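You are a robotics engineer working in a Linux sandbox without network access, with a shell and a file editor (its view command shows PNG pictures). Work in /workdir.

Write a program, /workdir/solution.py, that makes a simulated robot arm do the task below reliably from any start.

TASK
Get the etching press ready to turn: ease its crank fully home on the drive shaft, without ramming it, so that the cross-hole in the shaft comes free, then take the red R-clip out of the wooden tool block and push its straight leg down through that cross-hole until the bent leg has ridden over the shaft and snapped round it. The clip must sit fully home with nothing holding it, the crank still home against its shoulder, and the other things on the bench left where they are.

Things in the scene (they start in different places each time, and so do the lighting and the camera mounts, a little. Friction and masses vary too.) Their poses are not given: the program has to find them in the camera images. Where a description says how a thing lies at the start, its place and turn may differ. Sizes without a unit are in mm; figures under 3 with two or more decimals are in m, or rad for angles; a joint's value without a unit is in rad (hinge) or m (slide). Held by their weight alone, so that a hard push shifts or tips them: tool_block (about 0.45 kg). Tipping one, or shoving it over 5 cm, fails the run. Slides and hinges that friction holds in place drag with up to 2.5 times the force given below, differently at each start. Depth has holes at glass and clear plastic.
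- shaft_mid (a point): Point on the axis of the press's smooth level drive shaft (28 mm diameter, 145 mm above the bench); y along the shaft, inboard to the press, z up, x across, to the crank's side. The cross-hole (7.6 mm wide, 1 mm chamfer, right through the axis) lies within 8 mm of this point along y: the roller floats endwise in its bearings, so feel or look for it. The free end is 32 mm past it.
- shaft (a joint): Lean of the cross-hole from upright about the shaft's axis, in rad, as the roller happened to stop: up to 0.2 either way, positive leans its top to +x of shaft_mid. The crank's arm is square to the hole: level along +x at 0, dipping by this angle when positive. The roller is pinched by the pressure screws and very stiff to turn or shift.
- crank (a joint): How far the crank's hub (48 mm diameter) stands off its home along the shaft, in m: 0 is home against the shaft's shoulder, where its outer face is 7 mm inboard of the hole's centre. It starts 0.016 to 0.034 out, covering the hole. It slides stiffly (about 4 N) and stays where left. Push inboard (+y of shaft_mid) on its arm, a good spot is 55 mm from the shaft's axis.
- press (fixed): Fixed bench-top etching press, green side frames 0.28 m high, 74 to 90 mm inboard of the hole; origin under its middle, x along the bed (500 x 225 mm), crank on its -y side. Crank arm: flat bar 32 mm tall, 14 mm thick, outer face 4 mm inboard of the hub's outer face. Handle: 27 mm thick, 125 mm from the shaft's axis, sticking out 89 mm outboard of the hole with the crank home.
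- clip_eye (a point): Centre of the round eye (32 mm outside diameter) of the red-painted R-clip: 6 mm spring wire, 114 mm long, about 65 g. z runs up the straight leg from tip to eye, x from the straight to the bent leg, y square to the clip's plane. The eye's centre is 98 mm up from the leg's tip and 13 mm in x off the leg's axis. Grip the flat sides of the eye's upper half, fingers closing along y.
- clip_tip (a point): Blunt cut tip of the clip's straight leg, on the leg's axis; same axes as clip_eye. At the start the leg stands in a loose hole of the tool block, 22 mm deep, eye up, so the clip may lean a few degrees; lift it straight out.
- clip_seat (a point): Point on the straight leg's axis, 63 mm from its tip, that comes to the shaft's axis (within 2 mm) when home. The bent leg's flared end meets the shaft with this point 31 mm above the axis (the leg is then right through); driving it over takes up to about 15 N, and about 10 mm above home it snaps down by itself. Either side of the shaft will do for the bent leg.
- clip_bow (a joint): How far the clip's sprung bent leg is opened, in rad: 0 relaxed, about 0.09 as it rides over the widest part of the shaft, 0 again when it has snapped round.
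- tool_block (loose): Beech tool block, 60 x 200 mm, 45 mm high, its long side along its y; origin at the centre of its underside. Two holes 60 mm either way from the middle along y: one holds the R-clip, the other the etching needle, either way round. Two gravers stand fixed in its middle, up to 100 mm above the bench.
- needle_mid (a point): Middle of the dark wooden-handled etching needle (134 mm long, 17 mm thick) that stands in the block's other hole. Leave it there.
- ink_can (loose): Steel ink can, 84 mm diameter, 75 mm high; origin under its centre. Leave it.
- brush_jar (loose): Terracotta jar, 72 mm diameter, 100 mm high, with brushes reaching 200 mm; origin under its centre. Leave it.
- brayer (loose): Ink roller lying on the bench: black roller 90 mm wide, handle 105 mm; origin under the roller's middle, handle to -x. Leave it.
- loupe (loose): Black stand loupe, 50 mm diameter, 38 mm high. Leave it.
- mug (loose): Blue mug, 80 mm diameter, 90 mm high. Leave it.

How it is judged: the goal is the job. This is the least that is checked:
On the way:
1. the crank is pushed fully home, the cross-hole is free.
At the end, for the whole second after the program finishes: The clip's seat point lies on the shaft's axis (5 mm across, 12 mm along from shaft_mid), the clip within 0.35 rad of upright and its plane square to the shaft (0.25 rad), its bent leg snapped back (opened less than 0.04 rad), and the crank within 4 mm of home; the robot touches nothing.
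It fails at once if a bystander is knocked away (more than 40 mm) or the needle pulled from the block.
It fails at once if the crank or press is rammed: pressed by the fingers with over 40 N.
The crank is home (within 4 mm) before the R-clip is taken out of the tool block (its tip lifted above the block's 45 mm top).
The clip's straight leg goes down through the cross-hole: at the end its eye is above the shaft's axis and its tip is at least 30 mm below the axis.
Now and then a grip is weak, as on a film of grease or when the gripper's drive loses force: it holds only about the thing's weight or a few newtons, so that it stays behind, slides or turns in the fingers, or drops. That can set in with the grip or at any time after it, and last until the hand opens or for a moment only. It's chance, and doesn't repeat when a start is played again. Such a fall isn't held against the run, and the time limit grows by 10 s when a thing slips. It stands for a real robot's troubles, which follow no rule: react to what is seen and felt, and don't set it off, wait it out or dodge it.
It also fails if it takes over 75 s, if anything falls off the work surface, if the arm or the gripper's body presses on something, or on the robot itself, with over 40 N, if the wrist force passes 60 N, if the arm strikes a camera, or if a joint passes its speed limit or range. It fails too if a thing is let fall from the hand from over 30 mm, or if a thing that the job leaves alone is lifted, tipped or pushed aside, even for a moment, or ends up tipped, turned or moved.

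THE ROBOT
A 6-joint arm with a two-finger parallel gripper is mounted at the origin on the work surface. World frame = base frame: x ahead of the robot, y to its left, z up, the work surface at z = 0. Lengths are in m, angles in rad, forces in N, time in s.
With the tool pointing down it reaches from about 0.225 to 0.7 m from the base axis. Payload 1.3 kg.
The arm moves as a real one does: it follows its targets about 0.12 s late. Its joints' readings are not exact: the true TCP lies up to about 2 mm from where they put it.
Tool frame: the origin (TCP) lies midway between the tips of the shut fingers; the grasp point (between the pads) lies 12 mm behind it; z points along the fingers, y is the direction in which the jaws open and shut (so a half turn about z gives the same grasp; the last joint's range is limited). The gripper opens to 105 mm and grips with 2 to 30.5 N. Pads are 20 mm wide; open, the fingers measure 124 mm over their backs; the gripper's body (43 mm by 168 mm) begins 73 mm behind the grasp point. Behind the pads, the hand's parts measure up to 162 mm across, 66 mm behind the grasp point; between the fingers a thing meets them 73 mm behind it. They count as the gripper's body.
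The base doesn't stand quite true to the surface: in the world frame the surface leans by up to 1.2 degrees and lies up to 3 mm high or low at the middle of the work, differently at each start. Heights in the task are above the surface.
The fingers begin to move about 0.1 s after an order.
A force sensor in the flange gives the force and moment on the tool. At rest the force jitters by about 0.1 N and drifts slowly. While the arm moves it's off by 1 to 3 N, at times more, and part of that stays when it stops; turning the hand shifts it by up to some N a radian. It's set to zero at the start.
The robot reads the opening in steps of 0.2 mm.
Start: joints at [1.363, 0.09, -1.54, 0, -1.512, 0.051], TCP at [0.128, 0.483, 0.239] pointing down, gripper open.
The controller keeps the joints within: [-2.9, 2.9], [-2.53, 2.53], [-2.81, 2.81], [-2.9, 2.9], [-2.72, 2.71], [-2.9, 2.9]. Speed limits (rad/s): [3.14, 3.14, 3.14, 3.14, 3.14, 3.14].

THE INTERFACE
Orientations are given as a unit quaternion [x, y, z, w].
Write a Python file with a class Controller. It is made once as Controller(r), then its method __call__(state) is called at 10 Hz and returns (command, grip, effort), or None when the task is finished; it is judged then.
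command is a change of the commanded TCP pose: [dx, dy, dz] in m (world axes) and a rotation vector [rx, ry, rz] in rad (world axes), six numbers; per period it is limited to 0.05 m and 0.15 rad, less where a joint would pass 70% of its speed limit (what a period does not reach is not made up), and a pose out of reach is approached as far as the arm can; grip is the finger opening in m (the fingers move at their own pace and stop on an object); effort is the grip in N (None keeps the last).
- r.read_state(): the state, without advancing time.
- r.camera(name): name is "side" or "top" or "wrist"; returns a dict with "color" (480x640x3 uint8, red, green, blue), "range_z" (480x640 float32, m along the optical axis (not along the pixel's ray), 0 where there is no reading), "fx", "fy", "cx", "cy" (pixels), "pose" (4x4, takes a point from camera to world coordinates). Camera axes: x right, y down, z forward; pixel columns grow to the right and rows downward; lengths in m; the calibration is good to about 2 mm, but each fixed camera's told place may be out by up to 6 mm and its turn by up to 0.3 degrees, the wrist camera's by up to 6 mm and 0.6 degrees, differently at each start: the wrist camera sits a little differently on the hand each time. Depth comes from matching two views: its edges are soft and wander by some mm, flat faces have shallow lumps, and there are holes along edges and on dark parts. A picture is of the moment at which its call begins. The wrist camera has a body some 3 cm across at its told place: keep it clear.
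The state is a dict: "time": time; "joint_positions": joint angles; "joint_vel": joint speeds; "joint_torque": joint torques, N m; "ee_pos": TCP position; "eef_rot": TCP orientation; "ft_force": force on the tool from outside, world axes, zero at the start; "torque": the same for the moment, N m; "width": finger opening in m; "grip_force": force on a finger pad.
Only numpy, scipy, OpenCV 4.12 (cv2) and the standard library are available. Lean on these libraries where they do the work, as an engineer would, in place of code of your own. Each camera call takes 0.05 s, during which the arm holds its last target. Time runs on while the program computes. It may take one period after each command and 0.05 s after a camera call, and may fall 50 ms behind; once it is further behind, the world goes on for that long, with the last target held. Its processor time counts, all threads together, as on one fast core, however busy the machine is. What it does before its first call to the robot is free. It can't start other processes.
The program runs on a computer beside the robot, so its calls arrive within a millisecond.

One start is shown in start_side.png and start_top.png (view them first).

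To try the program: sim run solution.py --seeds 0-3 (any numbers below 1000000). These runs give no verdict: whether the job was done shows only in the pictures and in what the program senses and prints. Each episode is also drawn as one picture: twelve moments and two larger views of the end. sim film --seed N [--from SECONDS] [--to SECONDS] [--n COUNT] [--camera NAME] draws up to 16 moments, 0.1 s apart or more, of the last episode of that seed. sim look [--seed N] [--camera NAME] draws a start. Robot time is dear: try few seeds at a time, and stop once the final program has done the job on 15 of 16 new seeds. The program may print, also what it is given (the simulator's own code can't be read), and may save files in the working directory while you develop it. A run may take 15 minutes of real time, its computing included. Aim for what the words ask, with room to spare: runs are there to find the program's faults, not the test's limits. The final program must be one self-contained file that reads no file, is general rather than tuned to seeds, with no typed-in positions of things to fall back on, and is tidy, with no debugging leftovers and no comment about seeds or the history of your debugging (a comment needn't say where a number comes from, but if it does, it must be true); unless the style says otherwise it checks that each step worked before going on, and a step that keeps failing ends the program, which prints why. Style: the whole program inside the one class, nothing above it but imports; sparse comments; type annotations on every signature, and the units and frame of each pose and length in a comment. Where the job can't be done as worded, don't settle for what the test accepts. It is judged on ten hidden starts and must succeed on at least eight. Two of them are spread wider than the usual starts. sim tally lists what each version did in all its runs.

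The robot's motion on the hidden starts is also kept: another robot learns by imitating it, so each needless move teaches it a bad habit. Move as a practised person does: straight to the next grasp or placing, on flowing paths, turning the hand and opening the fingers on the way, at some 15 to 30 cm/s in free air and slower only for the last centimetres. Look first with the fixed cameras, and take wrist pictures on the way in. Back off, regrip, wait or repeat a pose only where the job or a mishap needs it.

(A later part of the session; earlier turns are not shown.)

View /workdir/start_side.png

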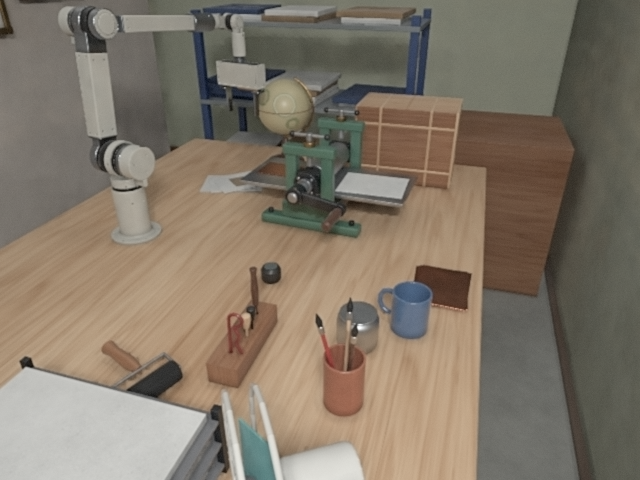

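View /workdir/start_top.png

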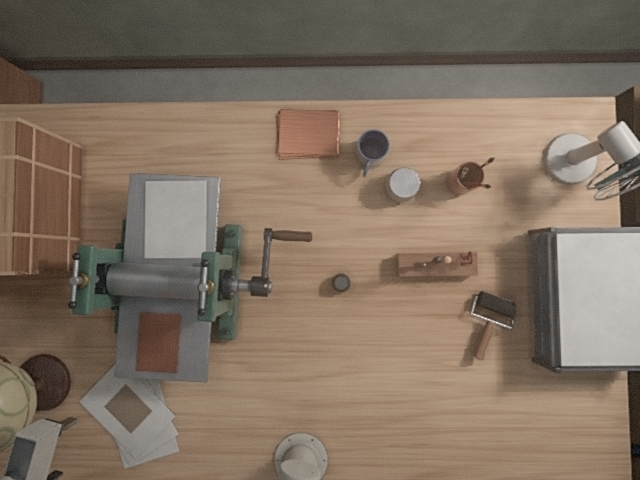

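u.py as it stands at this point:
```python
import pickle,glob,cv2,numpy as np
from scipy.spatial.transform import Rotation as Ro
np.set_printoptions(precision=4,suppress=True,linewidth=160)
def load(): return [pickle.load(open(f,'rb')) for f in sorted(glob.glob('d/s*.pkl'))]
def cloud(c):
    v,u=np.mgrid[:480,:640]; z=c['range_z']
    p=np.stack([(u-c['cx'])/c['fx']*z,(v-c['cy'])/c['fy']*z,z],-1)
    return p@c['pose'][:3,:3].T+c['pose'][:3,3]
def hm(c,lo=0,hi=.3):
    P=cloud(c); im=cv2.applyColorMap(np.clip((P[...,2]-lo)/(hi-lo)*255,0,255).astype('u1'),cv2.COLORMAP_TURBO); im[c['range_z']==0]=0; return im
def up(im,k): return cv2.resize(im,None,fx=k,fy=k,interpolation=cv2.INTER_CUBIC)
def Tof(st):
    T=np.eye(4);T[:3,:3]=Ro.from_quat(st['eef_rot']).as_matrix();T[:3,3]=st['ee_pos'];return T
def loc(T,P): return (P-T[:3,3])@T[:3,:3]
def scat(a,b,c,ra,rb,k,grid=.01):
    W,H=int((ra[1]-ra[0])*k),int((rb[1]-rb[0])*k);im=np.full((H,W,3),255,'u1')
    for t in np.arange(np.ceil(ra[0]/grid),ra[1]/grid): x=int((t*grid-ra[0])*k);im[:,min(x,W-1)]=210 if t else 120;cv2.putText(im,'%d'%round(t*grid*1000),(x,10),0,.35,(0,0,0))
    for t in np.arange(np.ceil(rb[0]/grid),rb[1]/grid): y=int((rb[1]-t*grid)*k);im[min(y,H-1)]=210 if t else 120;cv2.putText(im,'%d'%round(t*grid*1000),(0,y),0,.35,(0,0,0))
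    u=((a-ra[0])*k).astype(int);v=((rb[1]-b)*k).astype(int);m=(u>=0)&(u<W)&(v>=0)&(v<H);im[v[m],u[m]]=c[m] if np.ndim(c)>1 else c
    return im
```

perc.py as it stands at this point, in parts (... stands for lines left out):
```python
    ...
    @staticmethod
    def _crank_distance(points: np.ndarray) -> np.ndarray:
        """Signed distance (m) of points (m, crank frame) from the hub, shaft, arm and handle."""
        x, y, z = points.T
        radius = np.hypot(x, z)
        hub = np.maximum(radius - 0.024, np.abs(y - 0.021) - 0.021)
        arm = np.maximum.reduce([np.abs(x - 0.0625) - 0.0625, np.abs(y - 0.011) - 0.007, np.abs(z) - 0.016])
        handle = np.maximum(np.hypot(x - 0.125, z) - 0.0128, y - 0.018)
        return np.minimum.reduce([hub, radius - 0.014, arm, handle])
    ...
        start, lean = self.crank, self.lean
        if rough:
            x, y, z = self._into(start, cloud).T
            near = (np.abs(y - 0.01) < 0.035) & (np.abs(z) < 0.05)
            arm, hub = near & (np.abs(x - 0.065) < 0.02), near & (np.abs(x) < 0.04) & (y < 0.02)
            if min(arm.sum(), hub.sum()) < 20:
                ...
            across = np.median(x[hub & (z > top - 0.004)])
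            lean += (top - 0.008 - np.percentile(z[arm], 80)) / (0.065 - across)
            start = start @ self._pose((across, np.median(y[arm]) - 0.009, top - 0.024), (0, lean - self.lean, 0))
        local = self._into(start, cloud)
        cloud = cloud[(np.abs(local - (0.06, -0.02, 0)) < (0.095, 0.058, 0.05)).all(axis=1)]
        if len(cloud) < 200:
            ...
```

```bash
cd /workdir; python3 - <<'E'
s=open('perc.py').read()
a=s.index("            near = (np.abs(y - 0.01)");b=s.index("        local = self._into(start, cloud)")
s=s[:a]+'''            arm = (np.abs(x - 0.07) < 0.015) & (np.abs(y - 0.01) < 0.04) & (np.abs(z) < 0.045)
            if arm.sum() < 20:
                return False
            along = np.median(y[arm])
            hub = (np.abs(x) < 0.04) & (np.abs(y - along - 0.005) < 0.01) & (np.abs(z) < 0.05)
            if hub.sum() < 20:
                return False
            top = np.percentile(z[hub], 95)
            across = np.median(x[hub & (z > top - 0.004)])
            dip = (top - 0.008 - np.percentile(z[arm], 80)) / (0.07 - across)
            start, lean = start @ self._pose((across, along - 0.009, top - 0.024), (0, dip, 0)), lean + dip
'''+s[b:]
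s=s.replace('''        x, y, z = points.T
        radius = np.hypot(x, z)''','''        x, y, z = np.maximum(points, (-1, -1, 0)).T  # seen from above, all reach down like walls
        radius = np.hypot(x, z)''').replace("np.abs(z) - 0.016","z - 0.016")
open('perc.py','w').write(s)
E
cat head.py perc.py > tp.py; OMP_NUM_THREADS=1 python3 v.py | grep -E "True (True|False)"
cat > top.py <<'E'
from collections.abc import Callable, Generator

import cv2
import numpy as np
from numpy.typing import ArrayLike
from scipy.interpolate import BPoly
from scipy.ndimage import map_coordinates
from scipy.optimize import least_squares
from scipy.spatial.distance import cdist
from scipy.spatial.transform import Rotation


class Controller:
    """Pushes the press's crank home, then pins the drive shaft with the R-clip.

    Poses are 4x4 matrices; lengths are in m, angles in rad, forces in N, speeds in m/s. Frames:
      world  the robot's base frame
      tool   origin at the TCP, z along the fingers, y across the jaws, the camera on +x
      crank  origin on the shaft's axis in the hub's outer face, x along the arm, y inboard, z up the cross-hole
      hole   the crank frame moved to the middle of the cross-hole, with the crank home
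      clip   origin at the straight leg's tip, z up that leg, x towards the bent leg
    """

    PERIOD = 0.1  # s
    SHOULDER = (0, 0, 0.2234)  # world, m
    WRIST = (0, 0, -0.2844)  # tool frame, m
    STRETCH = 0.78  # longest shoulder-to-wrist distance used, m
    FINGER_FRONT = 0.0093  # fingers' face on the camera's side: x, tool frame, m
    PAD_END = -0.046  # pads' rear edge: z, tool frame, m

    BED = (0.5, 0.225, 0.106)  # length, width, height above the bench, m
    BLOCK = (0.06, 0.2, 0.045)  # width, length, height, m
    SHAFT_HEIGHT = 0.145  # above the bench, m
    CRANK_BY_BED = (-0.011, -0.246, 0.145)  # crank's rough origin in the frame under the bed's middle, m
    KEY = (0, 0.0053, 0.0248)  # middle of the brass key on the hub, crank frame, m
    MOUTH = 0.014  # top of the cross-hole: z, hole frame, m
    HOME = -0.063  # tip of the seated clip: z, hole frame, m

    WIRE_RADIUS = 0.003  # m
    WIRE = ((0, 5), (0, 98), (1.4, 103.9), (5.2, 108.4), (10.7, 110.8), (16.4, 110.5), (21.8, 107.6), (25.2, 102.5),
            (26, 98), (23.8, 90.7), (18, 86), (8.5, 81.8), (16.2, 70.8), (17.8, 62.4), (16.2, 54.2), (11.6, 49.8),
            (11.6, 46.8), (14.7, 37.9), (21.6, 26.1))  # painted wire's centre line: x, z, clip frame, mm
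    GRIP = (0.012, 0, 0.108)  # where the pads bear on the eye, clip frame, m

    Steps = Generator[tuple, None, bool]

    def __init__(self, r: object) -> None:
        self.robot = r
        self.state: dict = {}
        self.steps = self._job()
        self.target = np.eye(4)  # commanded TCP pose, world, m
        self.velocity = np.zeros(3)  # commanded, world, m/s
        self.spin = np.zeros(3)  # commanded, world, rad/s
        self.opening = 0.0  # m
        self.told_mount = self.mount = np.eye(4)  # wrist camera's pose, tool frame, m
        self.bench = np.zeros(3)  # bench plane, world: slope along x, slope along y, z (m) at the origin
        self.crank = np.eye(4)  # crank frame, world, m
        self.lean = 0.0  # of the cross-hole, rad
        self.frame_gap = 0.074  # from the cross-hole to the side frame, along the shaft, m
        self.clip = np.eye(4)  # clip frame where last seen standing or lying, world, m
        self.held = np.eye(4)  # clip frame while gripped, tool frame, m
        corners = np.insert(np.array(self.WIRE) / 1000, 1, 0, axis=1)
        self.wire = np.vstack([np.linspace(a, b, int(np.linalg.norm(b - a) / 0.0016) + 1, endpoint=False)
                               for a, b in zip(corners, corners[1:])] + [corners[-1]])  # clip frame, m

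    def __call__(self, state: dict) -> tuple | None:
        self.state = state
        try:
            return next(self.steps, None)
        except RuntimeError as error:
            print(f"Stopped at {state['time']:.1f} s: {error}")
            return None

    # ---------------------------------------------------------------- the job

    def _job(self) -> Generator[tuple, None, None]:
        self._calibrate_wrist()
        self._survey()
        self.state = self.robot.read_state()
        self.target = self._hand()
        yield from self._home_crank()
        place = "block"
        for _ in range(6):
            if (yield from self._grip_eye(place)) and (place == "shaft" or (yield from self._thread())):
                yield from self._drive_home()
                yield from self._let_go()
            place = yield from self._find_clip()
            if place == "home":
                print(f"Crank home and clip seated after {self.state['time']:.1f} s")
                return
            print(f"Clip not seated, it is at the {place}: trying again")
        raise RuntimeError("the clip could not be seated")

    def _home_crank(self) -> Generator[tuple, None, None]:
        """Push the crank home, and set off for the clip once the shaft is seen bare."""
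        level = self._level()
        vias = [self._out(self.target, (0, 0, -0.1)) * 0.75 + level[:3, 3] * 0.25 + (0, 0, 0.07),
                self._out(level, (-0.04, -0.04, 0.25))]
        yield from self._glide(self._push_pose(-0.03, 0.06), vias, end_speed=0.12, until=lambda left: left < 0.075)
        if not self._fit_crank(self._wrist_picture(), rough=True):
            yield from self._glide(self._push_pose(-0.03, 0.09))
            if not self._fit_crank(self._wrist_picture(), rough=True):
                raise RuntimeError("the wrist camera does not show the crank")
        for _ in range(3):
            yield from self._push_crank()
            level = self._level()
            self.opening = 0.04
            lookout = level @ self._pose((0.015, -0.05, 0.1), (np.pi, 0, 0))
            yield from self._glide(lookout, [self._out(level, (0.055, -0.03, 0.02)), self._out(level, (0.03, -0.025, 0.09))],
                                   end_speed=0.15)
            picture = self._wrist_picture()
            if self._fit_crank(picture, rough=True) and self._fit_key(picture) and self._bare_shaft(picture) > 0.033:
                return
            self.opening = 0.0
        raise RuntimeError("the crank does not go home")

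    def _push_pose(self, along: float, above: float) -> np.ndarray:
        """TCP pose (world) at the crank's arm, offset (m, crank frame), leaning out to clear the side frame."""
        pose = self._level() @ self._pose(turn=(np.pi + 0.36, 0, 0))
        pose[:3, 3] = self._out(self.crank, (0.055, along - 0.0035, above - 0.003))
        return pose

    def _push_crank(self) -> Generator[tuple, None, None]:
        """Slide the crank inboard with the shut fingers until it is felt to stop."""
        yield from self._glide(self._push_pose(-0.007, 0), [self._push_pose(-0.03, 0.005)[:3, 3]], speed=0.2, end_speed=0.035)
        inboard, touch = self.crank[:3, 1], self._push_pose(0, 0)[:3, 3]
        idle = self.state["ft_force"]
        while True:
            travel = (self.state["ee_pos"] - touch) @ inboard
            if travel < -0.004:
                idle = self.state["ft_force"]
            if (idle - self.state["ft_force"]) @ inboard > 15:
                break
            if travel > 0.045:
                raise RuntimeError("the fingers found no stop behind the crank")
            speed = np.interp(travel, (0.006, 0.013), (0.032, 0.018))
            yield self._step(self._pose(inboard * speed * self.PERIOD) @ self.target)
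        self.crank = self.crank @ self._pose((0, travel, 0))
        self.velocity = np.zeros(3)

    def _eye_pose(self, above: float = 0) -> np.ndarray:
        """TCP pose (world) on the standing clip's eye, or above it (m) along the leg, the camera away from the base."""
        outward = self.clip[:2, 0] @ self.clip[:2, 3] > 0
        for tilt in np.arange(0, 0.25, 0.02):  # spares the arm's reach at a far shaft
            grasp = self._pose(self.GRIP, (0, 0, 0 if outward else np.pi)) @ self._pose(turn=(0, -tilt, 0))
            grasp = grasp @ self._pose((0, 0, -0.012), (np.pi, 0, 0))
            if self._stretch(self._insert_pose(np.linalg.inv(grasp), 0.035)) < self.STRETCH - 0.005:
                break
        return self.clip @ self._pose((0, 0, above)) @ grasp

    def _grip_eye(self, place: str) -> Steps:
        """Come down on the clip standing in the block or the shaft, measuring it on the way, and grip its eye."""
        self.opening = 0.04 if place == "block" else 0.03
        shown = self._shown(place)
        slack = np.array((0.005, 0.005, 0.003, 0.08, 0.08, 0.2))
        if place == "block":
            self.clip[2, 3] += self.BLOCK[2] - 0.022 - self._height(self.clip[:3, 3])
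            hover = self._eye_pose(0.06)
            yield from self._glide(hover, [hover[:3, 3] + (0, 0, 0.06)], end_speed=0.1, until=lambda _: self._in_view(self.clip))
            picture = self._wrist_picture()
            turns = [self.clip @ self._pose(turn=(0, 0, yaw)) for yaw in np.arange(0, 2 * np.pi, np.pi / 10)]
            guess = self._spot_clip(picture, turns, shown, 25)
            views = [self._outline(picture, guess)]
            found = self._fit_clip(views, guess, shown, slack)
            if found is None:
                return False
            self.clip = found
            yield from self._glide(self._eye_pose(0.025), [self._eye_pose(0.08)[:3, 3]], end_speed=0.08, until=lambda left: left < 0.012)
            found = self._fit_clip(views + [self._outline(self._wrist_picture(), self.clip)], self.clip, shown, slack)
            if found is None:
                return False
            self.clip = found
        self.opening = 0.024
        yield from self._glide(self._eye_pose(), [self._eye_pose(0.02)[:3, 3]], speed=0.1)
        if not (yield from self._close(0.004, 0.009)):
            return False
        grasp = np.linalg.inv(self._hand()) @ self.clip
        self.held = self._pose((0, -self._out(grasp, self.GRIP)[1], 0)) @ grasp
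        return True

    def _close(self, thinnest: float, thickest: float) -> Steps:
        """Close the fingers; tell whether they stopped between two widths (m)."""
        self.opening = 0.0
        for count in range(12):
            before = self.state["width"]
            yield self._step(self.target)
            if count > 1 and before - self.state["width"] < 0.001 or self.state["grip_force"] > 20:
                break
        self.target = self._hand()
        return thinnest < self.state["width"] < thickest

    def _insert_pose(self, held: np.ndarray, height: float, shift: ArrayLike = (0, 0, 0)) -> np.ndarray:
        """TCP pose (world) that puts the tip of a clip held so (tool frame) at a height and shift (m, hole frame)."""
        grasp = np.linalg.inv(held)
        side = 0 if grasp[0, 0] - grasp[1, 0] > 0 else np.pi  # camera on the crank's side, or else outboard
        return self._hole() @ self._pose(np.add(shift, (0, 0, height)), (0, 0, side)) @ grasp

    def _track_held(self, picture: dict) -> bool:
        """Update the clip's pose in the hand; tell whether it is still there."""
        shown = self._shown("hand")
        guess = picture["hand"] @ self.held
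        view = self._outline(picture, guess)
        found = self._fit_clip([view], guess, shown, np.array((0.001, 0.001, 0.003, 0.03, 0.06, 0.05)))
        if found is None or self.state["width"] < 0.003:
            return False
        self.held = np.linalg.inv(picture["hand"]) @ found
        return True

    def _thread(self) -> Steps:
        """Draw the clip from the block, carry it to the shaft and start its leg in the cross-hole."""
        yield from self._glide(self._pose(self.clip[:3, 2] * 0.028) @ self.target, speed=0.12, end_speed=0.12)
        if not self._track_held(self._wrist_picture()):
            return False
        above = self._insert_pose(self.held, 0.026)
        vias = [self.target[:3, 3] + (0, 0, 0.22), self._insert_pose(self.held, 0.07, (0, -0.06, 0))[:3, 3]]
        for distance, speed in ((0.06, 0.28), (0.008, 0.12)):
            if not (yield from self._glide(above, vias, speed, end_speed=0.03, until=lambda left: left < distance, holding=True)):
                return False
            picture = self._wrist_picture()
            if not self._track_held(picture):
                return False
            self._refit_shaft(picture)
            above, vias = self._insert_pose(self.held, 0.022), [self._insert_pose(self.held, 0.04)[:3, 3]]
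        for aim in ((0, 0), (0, 0), (1, 0), (-1, 0), (0, -1), (0, 1), (1, -1), (-1, -1), (2, 0), (-2, 0)):
            shift = 0.0018 * np.array((*aim, 0))  # hole frame, m
            yield from self._glide(self._insert_pose(self.held, 0.019, shift), speed=0.05, end_speed=0.025)
            entered = yield from self._enter(shift)
            if not entered:
                yield from self._glide(self._pose(self.crank[:3, 2] * 0.01) @ self.target, speed=0.05)
            picture = self._wrist_picture()
            if not self._track_held(picture):
                return False
            if entered and self._tip()[2] < self.MOUTH - 0.004:
                return True
            self._refit_shaft(picture)
        raise RuntimeError("the clip's leg does not find the cross-hole")

    def _tip(self) -> np.ndarray:
        """Tip of the held clip, hole frame, m."""
        return self._into(self._hole(), self._out(self._hand(), self.held[:3, 3]))

    def _enter(self, shift: np.ndarray) -> Steps:
        """Lower the tip gently at a shift (m, hole frame) from the hole's axis; tell whether it went in."""
        axes = self.crank[:3, :3]
        idle = self.state["ft_force"]
        while (tip := self._tip())[2] > self.MOUTH - 0.009:
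            step = np.array((0, 0, -self.PERIOD * (0.016 if tip[2] > self.MOUTH - 0.003 else 0.03)))
            force = (self.state["ft_force"] - idle) @ axes
            if tip[2] > self.MOUTH + 0.003:
                idle = self.state["ft_force"]
            elif force[2] > 6:
                return False
            if tip[2] > self.MOUTH:
                step[:2] = 0.4 * (shift - tip)[:2]
            else:
                step[:2] = self._give(force)
            yield self._step(self._pose(axes @ step) @ self.target)
        self.idle = idle
        return True

    @staticmethod
    def _give(force: np.ndarray) -> np.ndarray:
        """Sideways step (x, y in m, hole frame) that yields to a force (N, hole frame)."""
        return np.clip((force[:2] - np.clip(force[:2], -1, 1)) * 0.00012, -0.0006, 0.0006)

    def _drive_home(self) -> Generator[tuple, None, None]:
        """Push the clip down the hole until it is felt to seat, leaning the hand clear of the press's screw."""
        hole = self._hole()
        axes = hole[:3, :3]
        wanted = np.interp(self.frame_gap, (0.073, 0.086), (0.1, 0.02))  # rad
        for _ in range(60):
            short = self._tip()[2] - self.HOME
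            force = (self.state["ft_force"] - self.idle) @ axes
            if force[2] > (10 if short < 0.003 else 32) or short < -0.003:
                break
            speed = np.interp(short, (0.005, 0.012, 0.034, 0.045), (0.018, 0.035, 0.035, 0.06))
            tilt = np.clip(wanted - (self.target[:3, 2] @ axes[:, 1]), 0, 0.015) if short < 0.055 else 0
            lean_out = self._turned(self._out(hole, (0, 0, 0.02)), axes[:, 0] * tilt)
            yield self._step(self._pose(axes @ (*self._give(force), -speed * self.PERIOD)) @ lean_out @ self.target)

    def _let_go(self) -> Generator[tuple, None, None]:
        """Ease off, open the fingers and draw them clear of the eye."""
        self.opening = 0.03 + (0.026 if self.state["width"] > 0.02 else 0)
        self.clip = self._hand() @ self.held
        yield self._step(self._pose((self.state["ee_pos"] - self.target[:3, 3]) * 0.8) @ self.target)
        for _ in range(6):
            if self.state["width"] > self.opening - 0.015:
                break
            yield self._step(self.target)
        self.velocity = np.zeros(3)
        yield from self._glide(self.target @ self._pose((0, 0, -0.045)), speed=0.15)

    def _find_clip(self) -> Generator[tuple, None, str]:
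        yield self._step(self.target)
        picture = self._wrist_picture()
        shown = self._shown("shaft")
        found = self._fit_clip([self._outline(picture, self.clip)], self.clip, shown, np.array((0.002, 0.002, 0.01, 0.05, 0.05, 0.1)))
        print("final", None if found is None else self._into(self._hole(), self._out(found, (0, 0, 0.063))))
        return "home"

    def _shown(self, place: str) -> np.ndarray:
        """Which points of the wire can be seen with the clip in that place."""
        x, _, z = self.wire.T
        return {"block": (z > 0.027) | (x > 0.005), "shaft": z > 0.07}.get(place, z > 0)

    def _refit_shaft(self, picture: dict) -> None:
        """Update the crank's pose and the gap to the side frame; keep the old pose unless the key is found."""
        before = self.crank, self.lean
        if not (self._fit_crank(picture) and self._fit_key(picture)):
            self.crank, self.lean = before
        points = self._into(self._level(), self._cloud(picture, 4))
        frame = points[(np.abs(points - (0, 0.09, 0.1)) < (0.06, 0.04, 0.008)).all(axis=-1)]
        if len(frame) > 50:
            self.frame_gap = np.percentile(frame[:, 1], 5) + 0.007

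    def _in_view(self, clip: np.ndarray) -> bool:
        """Whether the wrist camera has a near, clear view of a clip at this world pose."""
        x, y, z = self._into(self._hand() @ self.mount, self._out(clip, [(0, 0, 0.02), (0, 0, 0.11)])).T
        return bool(np.all((np.abs(x) < 0.55 * z) & (y > -0.45 * z) & (y < 0.06 * z) & (z < 0.36)))

    # ---------------------------------------------------------------- motion

    def _hand(self) -> np.ndarray:
        """Measured TCP pose, world, m."""
        return self._pose(self.state["ee_pos"], Rotation.from_quat(self.state["eef_rot"]).as_rotvec())

    def _hole(self) -> np.ndarray:
        """Hole frame, world, m."""
        return self.crank @ self._pose((0, -0.007, 0))

    def _level(self) -> np.ndarray:
        """Crank frame without its lean, world, m."""
        return self.crank @ self._pose(turn=(0, -self.lean, 0))

    def _stretch(self, pose: np.ndarray) -> float:
        """Shoulder-to-wrist distance (m) at a TCP pose (world)."""
        return float(np.linalg.norm(self._out(pose, self.WRIST) - self.SHOULDER))

    def _step(self, pose: np.ndarray) -> tuple:
        """This period's command towards a TCP pose (world, m)."""
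        shift = pose[:3, 3] - self.target[:3, 3]
        turn = Rotation.from_matrix(pose[:3, :3] @ self.target[:3, :3].T).as_rotvec()
        self.target, self.velocity, self.spin = pose, shift / self.PERIOD, turn / self.PERIOD
        return np.r_[shift, turn], self.opening, 30.0

    def _glide(self, goal: np.ndarray, vias: ArrayLike = (), speed: float = 0.28, end_speed: float = 0.0,
               until: Callable[[float], bool] = lambda left: False, holding: bool = False) -> Steps:
        """Flow from the present motion to a TCP pose (world, m) on a curve drawn towards the vias (world, m).

        Ends early when until(path left in m) holds, and returns False if a held clip is lost.
        """
        start, pace = self.target, float(np.linalg.norm(self.velocity))
        lead = self.velocity * min(0.2, np.linalg.norm(goal[:3, 3] - start[:3, 3]) / (4 * pace + 1e-9))
        controls = np.array([start[:3, 3], start[:3, 3] + lead, *vias, goal[:3, 3]])
        curve = BPoly(controls[:, None], [0, 1])(np.linspace(0, 1, 200))
        along = np.r_[0, np.cumsum(np.linalg.norm(np.diff(curve, axis=0), axis=1) + 1e-9)]
        turn = Rotation.from_matrix(goal[:3, :3] @ start[:3, :3].T).as_rotvec()
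        length = max(along[-1], 0.02 * np.linalg.norm(turn))
        speed = min(speed, 0.7 * length / (np.linalg.norm(turn) + 1e-9))
        carried = self.spin * min(length / (pace + 1e-9), 0.6)
        idle, done = self.state["ft_force"], 0.0
        while done < 1:
            if until((1 - done) * length):
                break
            if holding and self.state["width"] < 0.003:
                return False
            if np.linalg.norm(self.state["ft_force"] - idle) > 38:
                raise RuntimeError("the hand ran into something")
            braking = np.sqrt(0.0006 + (end_speed + 0.025) ** 2 + (1 - done) * length) - 0.03
            pace = min(max(speed, pace - 0.07), pace + 0.07, braking)
            done = min(1.0, done + pace * self.PERIOD / length)
            share = min(1.0, done / 0.85)
            pose = self._pose(turn=turn * share ** 2 * (3 - 2 * share) + carried * share * (1 - share) ** 2) @ start
            pose[:3, 3] = [np.interp(done * along[-1], along, axis) for axis in curve.T]
            arm = self._out(pose, self.WRIST) - self.SHOULDER
            pose[:3, 3] -= arm * max(0, 1 - (self.STRETCH + 0.008) / np.linalg.norm(arm))
            yield self._step(pose)
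        if done == 1:
            self.velocity = (curve[-1] - curve[-2]) / (along[-1] - along[-2]) * min(pace, end_speed)
        return True

E
sed -i '/self.dbg = /d' perc.py; cat top.py perc.py > solution.py
cat > wrap.py <<'E'

import pickle as _pk, time as _tm
_Base = Controller
class Controller(_Base):
    def __init__(s, r):
        s.L=[];s.P=[];s.F=[];s.id=None
        class R:
            def read_state(_): return r.read_state()
            def camera(_, n):
                c=r.camera(n)
                if n=='top' and s.id is None: s.id=int(abs(c['pose'][0,3])*1e5)
                s.P.append((n,dict(c),s.state));return c
        super().__init__(R())
    def phase(s):
        g=s.steps;o=[]
        while g is not None and getattr(g,'gi_frame',None) is not None: o.append(g.gi_code.co_name[1:]);g=g.gi_yieldfrom
        return '/'.join(o[1:])
    def _fit_clip(s,views,guess,shown,slack,*a,**k):
        T=super()._fit_clip(views,guess,shown,slack,*a,**k);v=views[-1]
        s.F.append((s.state['time'],{k:v[k] for k in('color','pose','fx','fy','cx','cy','edge','hand')},guess,T,s._hole()));return T
    def hook(s,st,o): return o
    def __call__(s, st):
        try: o=super().__call__(st)
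        except Exception:
            import traceback;print(traceback.format_exc());o=None
        o=s.hook(st,o)
        s.L.append(dict(st=st,ph=s.phase(),target=s.target.copy(),hole=s._hole(),held=s.held.copy(),lean=s.lean,gap=s.frame_gap,clip=s.clip.copy(),op=s.opening))
        if o is None or st['time']>72:
            print('id',s.id);_pk.dump((s.L,s.P,s.F,s.wire,s.bench,s.mount,s.told_mount),open(f'/workdir/d/r{s.id}.pkl','wb'))
        return o
E
cat > go.sh <<'E'
cat top.py perc.py > solution.py; cat solution.py wrap.py $2 > dev.py; sim run dev.py --seeds $1
E
cat > lg.py <<'E'
from u import *
import sys
from scipy.spatial.distance import cdist
L,P,F,wire,*_=pickle.load(open(f'd/r{sys.argv[1]}.pkl','rb'))
t0,t1=(float(sys.argv[2]),float(sys.argv[3])) if len(sys.argv)>2 else (0,99)
H=L[-1]['hole'];print('lean',L[-1]['lean'],'gap',L[-1]['gap'],'hole',H[:3,3]);pv=None
for l in L:
    st=l['st'];T=Tof(st);v=0 if pv is None else np.linalg.norm(st['ee_pos']-pv['ee_pos'])/(st['time']-pv['time']);pv=st
    if t0<=st['time']<=t1: print('%5.2f %-26s v%3.0f'%(st['time'],l['ph'][-26:],v*100),'tcp%6.1f%7.1f%6.1f'%tuple(loc(H,st['ee_pos'])*1e3),'tip%6.1f%6.1f%6.1f'%tuple(loc(l['hole'],(T@l['held'])[:3,3])*1e3),'F%5.1f%5.1f%5.1f'%tuple(st['ft_force']@H[:3,:3]),'w%.1f g%.0f'%(st['width']*1e3,st['grip_force']))
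ang=np.arange(24)*np.pi/12;dirs=np.c_[np.cos(ang),np.sin(ang)];o=[]
def pr(v,X):
    q=loc(v['pose'],X);return q[:,:2]/q[:,2:]*v['fx']+[v['cx'],v['cy']],q[:,2]
for t,v,g,T,h in F:
    ok=T is not None;T=T if ok else g
    M=np.diag([1,-1,-1,1.])@np.linalg.inv(v['hand'])@T;print('fit %.2f'%t,ok,'in hand',(M[:3,3]*1e3).round(1),Ro.from_matrix(M[:3,:3]).as_euler('ZYX',degrees=True).round(1),'hole',(h[:3,3]*1e3).round(1))
    q,z=pr(v,wire@T[:3,:3].T+T[:3,3]);r=.003*v['fx']/z;E=(q[:,None]+r[:,None,None]*dirs).reshape(-1,2);E=E[(cdist(E,q)-r).min(1)>-.03]
    u0,v0=np.clip((q.max(0)+q.min(0))/2-[80,95],0,[480,320]).astype(int);im=up(v['color'][v0:v0+160,u0:u0+160,::-1],2)
    for e in (E[::2]-[u0,v0]+.5)*2: cv2.circle(im,tuple(e.astype(int)),0,(0,255,0) if ok else (255,0,255),-1)
    for e in (pr(v,np.array([[a*.0038,b*.0038,.0135] for a in(-1,1) for b in(-1,1)])@h[:3,:3].T+h[:3,3])[0]-[u0,v0]+.5)*2: cv2.circle(im,tuple(e.astype(int)),1,(255,255,0),-1)
    cv2.putText(im,'%.1f'%t,(5,20),0,.7,(0,255,255),2);o.append(im)
while len(o)%4:o.append(o[0]*0)
if o:cv2.imwrite('d/a.png',np.vstack([np.hstack(o[i:i+4]) for i in range(0,len(o),4)]))
E
bash go.sh 0; python3 lg.py 51396
```

View /workdir/d/a.png

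```text
moving True True [464.0489 101.9698 147.7304] [463.6078 100.6262 147.7478] -0.1753 0.1679 -0.0 0.014
above True True [463.8261  99.7943 147.5124] [463.5887 100.6532 147.5897] -0.1865 0.165 -0.0 0.009
mid True True [463.872  100.6591 147.9132] [463.2583  99.5543 147.9669] -0.1878 0.1665 -0.0 0.008
pre True False [463.4262  99.761  147.7114] [463.4262  99.761  147.7114] -0.1851 0.1592 -0.0 0.009
hole True True [469.4143 128.2519 148.0471] [468.7114 126.7607 148.0959] -0.197 0.1659 0.03699999999999999 0.013
hole2 True True [469.1426 127.2043 148.5999] [468.5314 126.0981 148.6544] -0.1856 0.1685 0.03799999999999999 0.01
over True True [469.9953 128.4552 147.9917] [468.8666 126.845  148.1062] -0.1968 0.166 0.03699999999999999 0.011
over2 True True [469.2932 127.7372 147.9974] [468.8746 126.5951 148.0172] -0.1866 0.167 0.03699999999999999 0.013
moving True True [491.5247  94.5071 145.2504] [491.2919  94.6678 145.2491] 0.1814 -0.0312 -0.0 0.013
above True True [491.1982  94.4293 145.3246] [491.322   94.859  145.3307] 0.183 -0.0313 -0.0 0.008
mid True False [491.2316  94.8874 145.4303] [491.2316  94.8874 145.4303] 0.1791 -0.0325 -0.0 0.008
pre True False [491.5181  94.6473 144.2109] [491.5181  94.6473 144.2109] 0.1818 -0.011 -0.0 0.009
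hole True True [485.7411 127.2608 145.6011] [485.9072 125.2578 145.5824] 0.1823 -0.0296 0.03599999999999999 0.012
hole2 True True [485.8006 125.681  145.8108] [485.6766 125.2513 145.8051] 0.1825 -0.0292 0.03749999999999999 0.009
over True True [486.018  125.6318 145.5701] [485.6959 125.1668 145.5618] 0.1797 -0.0295 0.03599999999999999 0.009
over2 True True [485.7356 125.4902 145.6549] [485.7737 125.2939 145.6533] 0.1913 -0.0293 0.030499999999999985 0.009
moving True True [434.6509  61.7422 150.1919] [434.3855  60.3532 150.2083] -0.0474 0.0603 -0.0 0.012
above True True [434.5717  61.0585 150.2143] [434.3421  60.4694 150.23  ] -0.0507 0.0603 -0.0 0.009
mid True True [434.5136  60.4197 149.7075] [434.4603  59.4211 149.7086] -0.0534 0.0586 -0.0 0.009
pre True False [434.4074  60.4248 149.5065] [434.4074  60.4248 149.5065] -0.051 0.0548 -0.0 0.01
hole True True [436.3196  88.9723 149.877 ] [436.1026  88.5816 149.8917] -0.0444 0.0566 0.03599999999999999 0.012
hole2 True True [436.0035  88.9145 149.9283] [435.9748  88.3152 149.9289] -0.0479 0.0586 0.03799999999999999 0.009
over True True [436.2725  90.2269 150.0407] [435.991   88.6393 150.057 ] -0.0515 0.0582 0.03799999999999999 0.01
over2 True True [436.1959  90.0823 150.0758] [435.9094  88.4956 150.0921] -0.0547 0.0576 0.03599999999999999 0.01
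seed 0: ran (15.56 s, 0.21 s of it while the program computed)
  peaks (forces smoothed over 0.04 s; joint_speed as a share of its limit): {'wrist_N': 31.19, 'joint_speed': 0.5}
  printed:
    final [ 0.00220614 -0.00156863  0.00237927]
    Crank home and clip seated after 14.2 s
    id 51396
seed 0 drawn, picture: /workdir/pics/film_12_0.png
1 run
lean 0.16580806776108925 gap 0.07374606755442215 hole [0.4674 0.1201 0.1482]
 0.00 home_crank/glide           v  0 tcp-411.3  292.1  16.0 tip-408.2 312.5  74.7 F  0.0  0.0  0.0 w105.1 g0
 0.41 home_crank/glide           v  0 tcp-411.1  291.9  16.1 tip-408.1 312.3  74.7 F -0.7  0.0 -0.0 w105.1 g0
 0.51 home_crank/glide           v  6 tcp-408.2  289.1  20.2 tip-404.4 309.5  78.3 F -1.0  0.7 -1.2 w90.9 g0
 0.61 home_crank/glide           v 14 tcp-401.3  282.9  31.1 tip-395.7 303.5  88.0 F -1.5  0.6 -0.4 w69.2 g0
 0.71 home_crank/glide           v 21 tcp-390.1  271.9  45.0 tip-382.1 292.7  99.7 F -2.1 -0.4 -0.0 w46.6 g0
 0.81 home_crank/glide           v 27 tcp-374.9  256.9  60.8 tip-364.3 278.0 112.9 F -1.4 -0.5 -0.6 w23.7 g0
 0.91 home_crank/glide           v 28 tcp-358.3  240.3  76.3 tip-345.1 261.8 125.4 F  0.7 -0.7 -1.1 w4.3 g0
 1.01 home_crank/glide           v 28 tcp-341.0  223.1  90.3 tip-325.5 244.9 136.4 F  2.0  0.9 -0.1 w0.6 g0
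 1.11 home_crank/glide           v 28 tcp-323.3  205.5 103.1 tip-305.5 227.6 146.1 F  1.8  0.8  0.4 w0.4 g0
 1.21 home_crank/glide           v 28 tcp-305.1  187.6 114.7 tip-285.3 210.1 154.5 F  3.5  1.7  0.4 w0.4 g0
 1.31 home_crank/glide           v 28 tcp-286.4  169.5 125.3 tip-264.8 192.4 161.8 F  0.6 -0.3 -0.3 w0.4 g0
 1.41 home_crank/glide           v 28 tcp-267.3  151.3 134.7 tip-244.1 174.5 168.0 F  3.2  0.5  0.2 w0.4 g0
 1.51 home_crank/glide           v 28 tcp-247.8  133.0 143.0 tip-223.2 156.6 173.0 F  5.5 -0.5  0.8 w0.4 g0
 1.61 home_crank/glide           v 28 tcp-228.0  114.6 150.2 tip-202.2 138.5 176.7 F  4.4  0.2  2.7 w0.4 g0
 1.71 home_crank/glide           v 28 tcp-208.0   95.9 156.0 tip-181.1 120.3 179.2 F  6.4 -1.8  1.4 w0.4 g0
 1.81 home_crank/glide           v 28 tcp-187.2   77.8 160.6 tip-159.6 102.6 180.3 F  5.4 -2.4  0.4 w0.4 g0
 1.91 home_crank/glide           v 28 tcp-166.7   59.6 165.1 tip-138.3  84.7 181.4 F  7.0 -4.5  2.7 w0.4 g0
 2.01 home_crank/glide           v 28 tcp-145.9   41.6 166.2 tip-117.3  67.1 179.0 F  7.4 -5.3  2.2 w0.4 g0
 2.11 home_crank/glide           v 28 tcp-124.2   24.3 164.7 tip -95.9  50.2 174.0 F  6.5 -4.9  2.1 w0.4 g0
 2.21 home_crank/glide           v 28 tcp-101.9    8.0 162.6 tip -73.9  34.2 168.2 F  4.5 -6.5  1.6 w0.4 g0
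 2.31 home_crank/glide           v 28 tcp -79.2   -7.4 158.2 tip -51.9  19.2 160.1 F  6.1 -4.9  3.3 w0.4 g0
 2.41 home_crank/glide           v 28 tcp -56.3  -21.5 151.1 tip -30.3   5.5 149.3 F  8.0 -6.3  1.5 w0.4 g0
 2.51 ome_crank/push_crank/glide v 28 tcp -33.5  -33.8 141.0 tip -34.4  -8.5 141.2 F  6.2 -8.0  0.5 w0.4 g0
 2.66 ome_crank/push_crank/glide v 21 tcp  -8.7  -45.4 124.3 tip  -9.6 -20.0 124.4 F  7.0 -6.5  1.7 w0.4 g0
 2.76 ome_crank/push_crank/glide v 17 tcp   3.9  -49.0 113.3 tip   3.0 -23.6 113.4 F  8.0 -5.1  0.3 w0.4 g0
 2.86 ome_crank/push_crank/glide v 18 tcp  15.9  -50.7  99.7 tip  15.0 -25.2  99.8 F  7.2 -7.3  2.3 w0.4 g0
 2.96 ome_crank/push_crank/glide v 20 tcp  25.3  -50.9  82.2 tip  24.5 -25.5  82.4 F  6.6 -6.6  2.4 w0.4 g0
 3.06 ome_crank/push_crank/glide v 20 tcp  33.8  -50.3  64.0 tip  32.9 -24.8  64.2 F  7.3 -6.3  2.9 w0.4 g0
 3.16 ome_crank/push_crank/glide v 20 tcp  41.8  -49.1  45.8 tip  40.9 -23.6  45.9 F  6.7 -7.0  0.8 w0.4 g0
 3.26 ome_crank/push_crank/glide v 19 tcp  48.4  -45.6  27.9 tip  47.5 -20.1  28.1 F  7.8 -6.3  1.8 w0.4 g0
 3.36 ome_crank/push_crank/glide v 16 tcp  52.9  -40.4  13.8 tip  52.0 -14.9  14.0 F  7.3 -7.9  0.9 w0.4 g0
 3.46 home_crank/push_crank      v 12 tcp  55.2  -34.0   4.4 tip  54.2  -8.5   4.5 F  7.0 -6.1  1.5 w0.4 g0
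 3.56 home_crank/push_crank      v  6 tcp  55.7  -29.5   0.6 tip  54.8  -4.0   0.7 F  7.6 -7.2  1.2 w0.4 g0
 3.66 home_crank/push_crank      v  4 tcp  55.5  -25.9  -1.0 tip  54.5  -0.4  -0.9 F  7.0 -7.1  0.9 w0.4 g0
 3.76 home_crank/push_crank      v  2 tcp  55.4  -24.4  -1.6 tip  54.4   1.1  -1.5 F  4.7-16.1  7.0 w0.4 g5
 3.86 home_crank/push_crank      v  2 tcp  55.4  -22.6  -1.6 tip  54.4   2.9  -1.5 F  4.0-16.5  7.2 w0.4 g5
 3.96 home_crank/push_crank      v  3 tcp  55.4  -19.7  -1.6 tip  54.4   5.8  -1.5 F  3.6-16.2  7.1 w0.4 g5
 4.06 home_crank/push_crank      v  3 tcp  55.4  -16.5  -1.6 tip  54.4   9.0  -1.5 F  3.7-16.3  7.8 w0.4 g5
 4.16 home_crank/push_crank      v  3 tcp  55.4  -13.3  -1.6 tip  54.4  12.2  -1.5 F  4.1-17.4  7.2 w0.4 g5
 4.26 home_crank/push_crank      v  3 tcp  55.4  -10.2  -1.6 tip  54.4  15.3  -1.5 F  4.3-16.8  7.6 w0.4 g5
 4.36 home_crank/push_crank      v  3 tcp  55.4   -7.4  -1.6 tip  54.4  18.1  -1.5 F  3.8-16.2  6.5 w0.4 g5
 4.46 home_crank/push_crank      v  2 tcp  55.4   -5.2  -1.6 tip  54.4  20.3  -1.5 F  4.2-15.9  6.9 w0.4 g5
 4.56 home_crank/push_crank      v  2 tcp  55.5   -3.4  -1.6 tip  54.4  22.1  -1.5 F  4.2-15.6  7.0 w0.4 g5
 4.66 home_crank/push_crank      v  2 tcp  55.5   -1.6  -1.6 tip  54.4  23.9  -1.5 F  3.9-16.5  7.2 w0.4 g5
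 4.76 home_crank/push_crank      v  2 tcp  55.5    0.2  -1.6 tip  54.4  25.7  -1.5 F  3.7-16.5  7.1 w0.4 g5
 4.86 home_crank/push_crank      v  2 tcp  55.5    2.0  -1.6 tip  54.4  27.5  -1.5 F  4.0-16.5  7.0 w0.4 g5
 4.96 home_crank/push_crank      v  1 tcp  55.5    2.6  -1.6 tip  54.5  28.1  -1.5 F  0.7-21.3  9.4 w0.4 g7
 5.06 home_crank/glide           v  0 tcp  55.5    2.7  -1.6 tip  54.5   3.5  -1.5 F -2.0-25.9 11.2 w0.4 g10
 5.16 home_crank/glide           v  0 tcp  55.5    2.7  -1.6 tip  54.4   3.5  -1.4 F  0.1-24.7  8.1 w0.4 g9
 5.26 home_crank/glide           v  7 tcp  55.4   -3.8  -3.4 tip  54.4  -3.0  -3.2 F 17.3-31.4 -6.8 w14.2 g11
 5.36 home_crank/glide           v 11 tcp  51.2  -13.6  -1.8 tip  50.2 -12.8  -1.6 F 16.8-23.8-11.5 w34.2 g8
 5.46 home_crank/glide           v 21 tcp  42.4  -15.6  16.7 tip  41.4 -14.9  16.9 F  5.8 -6.4  0.5 w39.3 g0
 5.56 home_crank/glide           v 29 tcp  33.9  -18.1  44.7 tip  32.9 -17.3  44.8 F  7.5 -6.0  3.4 w39.8 g0
 5.66 home_crank/glide           v 26 tcp  22.4  -23.1  67.5 tip  21.4 -22.3  67.6 F  7.7 -5.1  2.0 w40.0 g0
 5.76 grip_eye/glide             v 23 tcp  10.5  -30.6  85.2 tip   9.5 -30.3  84.7 F  7.3 -7.3  1.8 w40.0 g0
 5.91 grip_eye/glide             v 15 tcp   0.4  -42.4 100.5 tip  -0.6 -42.1 100.0 F  7.6 -5.9  2.1 w40.0 g0
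 6.01 grip_eye/glide             v 19 tcp  -1.9  -61.5 102.5 tip  -2.9 -61.1 102.0 F  6.8 -4.7  2.3 w40.0 g0
 6.11 grip_eye/glide             v 26 tcp  -0.6  -87.8 103.3 tip  -1.6 -87.5 102.8 F  7.1 -5.5  1.9 w40.0 g0
 6.21 grip_eye/glide             v 28 tcp   2.3 -115.9 103.1 tip   1.3-115.5 102.6 F  5.6 -6.8  1.8 w40.0 g0
 6.31 grip_eye/glide             v 28 tcp   6.1 -143.8 102.3 tip   5.2-143.4 101.8 F  5.4 -6.9  0.5 w40.0 g0
 6.41 grip_eye/glide             v 28 tcp  10.2 -171.4 102.8 tip   9.3-171.1 102.3 F  6.3 -4.5  1.5 w40.0 g0
 6.51 grip_eye/glide             v 28 tcp  14.0 -199.0  99.7 tip  13.2-198.7  99.2 F  3.6 -5.3 -0.2 w40.0 g0
 6.61 grip_eye/glide             v 28 tcp  18.9 -226.3  96.0 tip  18.1-225.9  95.6 F  5.3 -3.7  0.8 w40.0 g0
 6.71 grip_eye/glide             v 28 tcp  24.6 -253.3  92.5 tip  23.8-253.0  92.1 F  7.3 -2.4  3.0 w40.0 g0
 6.81 grip_eye/glide             v 28 tcp  30.6 -280.1  87.9 tip  29.9-279.8  87.6 F  6.3 -3.6  1.0 w40.0 g0
 6.91 grip_eye/glide             v 28 tcp  36.8 -306.3  81.8 tip  36.2-305.9  81.4 F  3.7 -1.7  2.0 w40.0 g0
 7.01 grip_eye/glide             v 26 tcp  43.0 -330.1  73.6 tip  42.4-329.7  73.3 F  4.9 -2.8  1.9 w40.0 g0
 7.11 grip_eye/glide             v 22 tcp  48.4 -348.4  63.3 tip  47.8-348.0  63.0 F  4.5 -1.8  1.8 w40.0 g0
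 7.21 grip_eye/glide             v 16 tcp  52.9 -359.0  52.9 tip  52.4-358.7  52.6 F  4.9 -2.4  0.8 w40.0 g0
 7.36 grip_eye/glide             v  5 tcp  55.7 -362.6  47.0 tip  55.2-362.2  46.7 F  5.6 -2.2  2.3 w40.0 g0
 7.46 grip_eye/glide             v  8 tcp  54.0 -361.8  39.6 tip  53.5-361.5  39.3 F  4.3 -0.6  1.2 w40.0 g0
 7.56 grip_eye/glide             v  8 tcp  53.8 -361.0  31.4 tip  53.3-360.6  31.1 F  4.6 -0.6  0.6 w40.0 g0
 7.71 grip_eye/glide             v  8 tcp  55.0 -360.7  20.2 tip  54.6-360.3  19.9 F  3.4 -0.3  0.7 w40.0 g0
 7.81 grip_eye/glide             v  8 tcp  56.6 -361.0  12.2 tip  56.2-360.6  11.9 F  4.2 -0.3  0.6 w28.0 g0
 7.91 grip_eye/glide             v 10 tcp  57.8 -360.9   1.8 tip  57.5-360.5   1.5 F  3.1  0.2  1.4 w24.5 g0
 8.01 grip_eye/close             v  9 tcp  58.8 -360.3  -7.1 tip  58.4-359.9  -7.4 F  3.4 -1.5  0.2 w24.1 g0
 8.11 grip_eye/close             v  4 tcp  59.3 -360.1 -11.3 tip  58.9-359.7 -11.6 F  3.8 -0.8  0.6 w23.9 g0
 8.21 grip_eye/close             v  1 tcp  59.7 -360.1 -11.8 tip  59.3-359.8 -12.1 F  3.4 -0.8  1.1 w9.9 g0
 8.31 thread/glide               v  0 tcp  59.8 -360.1 -11.8 tip  67.0-372.3-109.3 F  3.5 -1.1  1.0 w5.2 g30
 8.41 thread/glide               v  0 tcp  59.6 -360.0 -11.8 tip  66.8-372.2-109.3 F  4.1 -1.4  1.0 w5.2 g30
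 8.51 thread/glide               v  3 tcp  56.9 -359.4 -10.6 tip  63.2-371.2-108.2 F  4.3 -0.1 -1.4 w5.2 g30
 8.61 thread/glide               v 11 tcp  55.9 -359.4   0.0 tip  63.8-373.2 -97.2 F  4.6 -2.3 -1.6 w5.2 g30
 8.76 thread/glide               v 10 tcp  54.3 -359.5  15.7 tip  62.7-373.4 -81.5 F  5.4 -0.2 -0.8 w5.2 g30
 8.86 thread/glide               v 16 tcp  50.9 -358.4  31.3 tip  58.7-372.2 -65.9 F  3.3 -1.7 -3.0 w5.2 g30
 8.96 thread/glide               v 25 tcp  47.2 -352.9  55.1 tip  54.3-366.5 -42.3 F  3.9 -3.3 -0.7 w5.2 g30
 9.06 thread/glide               v 28 tcp  42.9 -342.2  80.2 tip  48.8-355.6 -17.2 F  2.9 -3.2  0.3 w5.2 g30
 9.16 thread/glide               v 28 tcp  38.5 -326.4 102.9 tip  42.5-339.3   5.3 F  5.4 -2.0  0.6 w5.2 g30
 9.26 thread/glide               v 28 tcp  34.4 -306.5 121.9 tip  36.0-318.6  24.1 F  5.7 -2.6  0.5 w5.2 g30
 9.36 thread/glide               v 28 tcp  30.6 -283.7 137.0 tip  29.6-295.0  39.0 F  5.8 -2.0  0.4 w5.2 g30
 9.46 thread/glide               v 28 tcp  27.0 -258.4 149.1 tip  23.6-268.2  51.0 F  6.0 -4.5  1.0 w5.2 g30
 9.56 thread/glide               v 29 tcp  23.5 -231.7 159.0 tip  18.2-239.9  60.8 F  7.5 -4.2 -0.1 w5.2 g30
 9.66 thread/glide               v 28 tcp  21.0 -204.2 164.6 tip  13.6-210.6  66.3 F  8.3 -5.9  1.4 w5.2 g30
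 9.76 thread/glide               v 28 tcp  19.0 -176.5 166.6 tip   9.7-181.0  68.4 F  7.9 -5.2  0.3 w5.2 g30
 9.86 thread/glide               v 28 tcp  17.4 -148.7 166.3 tip   6.5-151.5  68.1 F  6.2 -6.7 -0.4 w5.2 g30
 9.96 thread/glide               v 28 tcp  16.1 -120.9 164.0 tip   4.1-122.3  65.9 F  6.0 -6.3 -1.9 w5.2 g30
10.06 thread/glide               v 28 tcp  14.5  -93.5 159.7 tip   1.6 -93.9  61.7 F  7.3 -4.7 -0.3 w5.2 g30
10.16 thread/glide               v 27 tcp  13.7  -66.9 153.7 tip   1.8 -64.8  56.1 F  6.4 -5.0 -2.2 w5.2 g30
10.31 thread/glide               v 19 tcp  12.8  -40.2 145.4 tip   0.6 -38.2  47.8 F  7.3 -8.0 -0.5 w5.2 g30
10.41 thread/glide               v 15 tcp  12.5  -26.2 141.6 tip   0.4 -24.7  44.0 F  5.9 -6.2 -0.2 w5.2 g30
10.51 thread/glide               v 13 tcp  12.3  -13.9 137.1 tip   0.5 -13.2  39.4 F  7.4 -7.4 -0.2 w5.2 g30
10.61 thread/glide               v 11 tcp  12.8   -3.9 132.0 tip   1.2  -3.1  34.5 F  7.7 -7.1  0.0 w5.2 g30
10.76 thread/enter               v  7 tcp  12.1   -0.0 121.6 tip   0.1   0.2  24.2 F  6.6 -7.3  0.2 w5.2 g30
10.86 thread/enter               v  4 tcp  12.2   -0.0 117.8 tip   0.2  -0.1  20.4 F  7.0 -6.9 -0.4 w5.2 g30
10.96 thread/enter               v  3 tcp  12.3   -0.1 115.1 tip   0.1  -0.4  17.7 F  7.9 -6.4 -0.8 w5.2 g30
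11.06 thread/enter               v  2 tcp  12.3   -0.1 112.9 tip   0.0  -0.4  15.5 F  7.6 -6.5 -0.3 w5.2 g30
11.16 thread/enter               v  2 tcp  12.3    0.1 110.8 tip  -0.1  -0.3  13.4 F  6.6 -6.4 -0.8 w5.2 g30
11.26 thread/enter               v  2 tcp  12.3    0.3 108.9 tip  -0.1  -0.1  11.5 F  6.9 -7.1 -0.4 w5.2 g30
11.36 thread/enter               v  2 tcp  12.3    0.4 106.8 tip  -0.2  -0.1   9.5 F  6.9 -6.8 -0.5 w5.2 g30
11.46 thread/enter               v  2 tcp  12.4    0.4 104.7 tip  -0.1  -0.1   7.3 F  7.9 -6.7 -0.7 w5.2 g30
11.56 drive_home                 v  2 tcp  12.3    0.4 102.3 tip  -0.4  -0.4   5.2 F  7.0 -6.7 -0.2 w5.2 g30
11.71 drive_home                 v  2 tcp  12.1    0.4  99.3 tip  -0.3  -0.3   2.2 F  7.3 -6.7  0.3 w5.2 g30
11.81 drive_home                 v  4 tcp  12.1    0.4  94.9 tip  -0.3  -0.2  -2.3 F  7.1 -6.8 -0.0 w5.2 g30
11.91 drive_home                 v  6 tcp  12.0    0.4  88.9 tip  -0.4  -0.3  -8.3 F  8.2 -6.5  0.5 w5.2 g30
12.01 drive_home                 v  6 tcp  12.0    0.3  82.8 tip  -0.4  -0.3 -14.3 F  7.9 -7.5 -1.0 w5.2 g30
12.11 drive_home                 v  6 tcp  11.6    0.7  76.9 tip  -0.7   1.3 -20.3 F  8.4 -6.6  0.1 w5.2 g30
12.21 drive_home                 v  6 tcp  11.8   -0.3  71.3 tip  -0.5   1.7 -25.8 F  8.9 -7.1  1.5 w5.2 g30
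12.31 drive_home                 v  3 tcp  12.8   -1.4  68.3 tip   1.0   2.3 -28.8 F  9.2 -6.6  5.8 w5.2 g30
12.41 drive_home                 v  3 tcp  13.1   -2.2  65.1 tip   1.5   3.0 -31.9 F  8.5 -6.6  7.3 w5.2 g30
12.51 drive_home                 v  2 tcp  13.7   -2.9  63.1 tip   2.4   4.0 -33.9 F  8.8 -6.4 11.3 w5.2 g30
12.61 drive_home                 v  2 tcp  14.1   -3.4  61.3 tip   3.1   4.9 -35.7 F  8.0 -7.0 13.5 w5.2 g30
12.71 drive_home                 v  4 tcp  13.8   -3.9  56.9 tip   2.7   5.2 -39.9 F  9.1 -7.9  7.8 w5.2 g30
12.81 drive_home                 v  6 tcp  13.3   -4.1  51.1 tip   1.8   5.1 -45.7 F 10.3 -5.4  2.7 w5.2 g30
12.91 drive_home                 v  6 tcp  12.4   -4.4  45.2 tip   0.5   4.9 -51.5 F 12.1 -4.0 -2.9 w5.2 g30
13.01 drive_home                 v  3 tcp  12.3   -4.4  41.7 tip   0.4   5.0 -55.0 F 11.9 -3.3 -0.5 w5.2 g30
13.11 drive_home                 v  2 tcp  12.6   -4.2  39.7 tip   0.8   5.2 -57.0 F  9.7 -2.6  2.3 w5.2 g30
13.21 drive_home                 v  2 tcp  12.8   -3.9  37.5 tip   0.9   5.5 -59.2 F  8.5 -4.1  5.4 w5.2 g30
13.31 drive_home                 v  2 tcp  13.8   -3.5  36.0 tip   2.2   6.0 -60.8 F 10.0 -5.2  7.7 w5.2 g30
13.41 let_go                     v  1 tcp  14.4   -3.3  35.5 tip   2.9   6.2 -61.3 F  7.7 -6.1 11.7 w5.2 g30
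13.51 let_go                     v  0 tcp  14.5   -3.2  35.3 tip   3.1   6.3 -61.4 F  7.5 -5.6 12.0 w5.2 g30
13.61 let_go/glide               v  4 tcp  12.8   -4.2  32.1 tip   0.3   4.8 -64.6 F  7.1 -6.5 -0.3 w19.3 g0
13.71 let_go/glide               v  2 tcp  11.7   -4.8  31.1 tip  -1.4   3.9 -65.5 F  7.0 -6.7 -0.4 w28.6 g0
13.81 let_go/glide               v  6 tcp  11.3   -4.6  37.3 tip  -1.9   4.0 -59.3 F  6.2 -7.1 -0.3 w29.9 g0
13.91 let_go/glide               v 13 tcp  12.3   -4.9  50.5 tip  -0.7   3.7 -46.2 F  6.7 -7.3  0.2 w29.9 g0
14.01 let_go/glide               v 13 tcp  13.3   -5.9  63.8 tip   0.6   2.9 -32.9 F  6.8 -6.6  1.2 w29.9 g0
14.11 find_clip                  v  9 tcp  13.7   -6.9  72.7 tip   1.1   2.0 -24.0 F  7.1 -6.2  1.1 w29.9 g0
14.21                            v  4 tcp  13.6   -7.5  76.3 tip   1.0   1.4 -20.3 F  7.3 -6.4  0.6 w29.9 g0
fit 7.21 True in hand [ -19.3   -2.9 -162.3] [14.5  1.8 -0.1] hole [468.2 119.6 148.6]
fit 7.56 True in hand [ -13.3   -0.2 -140.9] [6.1 0.6 0. ] hole [468.2 119.6 148.6]
fit 8.61 True in hand [-13.7  -2.5 -97.3] [-1.   0.6 -1.3] hole [468.2 119.6 148.6]
fit 10.16 True in hand [-14.   -0.1 -97.1] [-0.7  1.   0.1] hole [468.2 119.6 148.6]
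fit 10.61 True in hand [-13.8   0.3 -97.2] [-1.5  0.9  0.2] hole [467.1 120.2 148.7]
fit 11.56 True in hand [-14.    0.  -96.9] [-0.8  1.   0.1] hole [467.4 120.1 148.2]
fit 14.21 True in hand [ -13.7   -6.6 -136.8] [-2.3  0.9 -5.3] hole [467.4 120.1 148.2]
```

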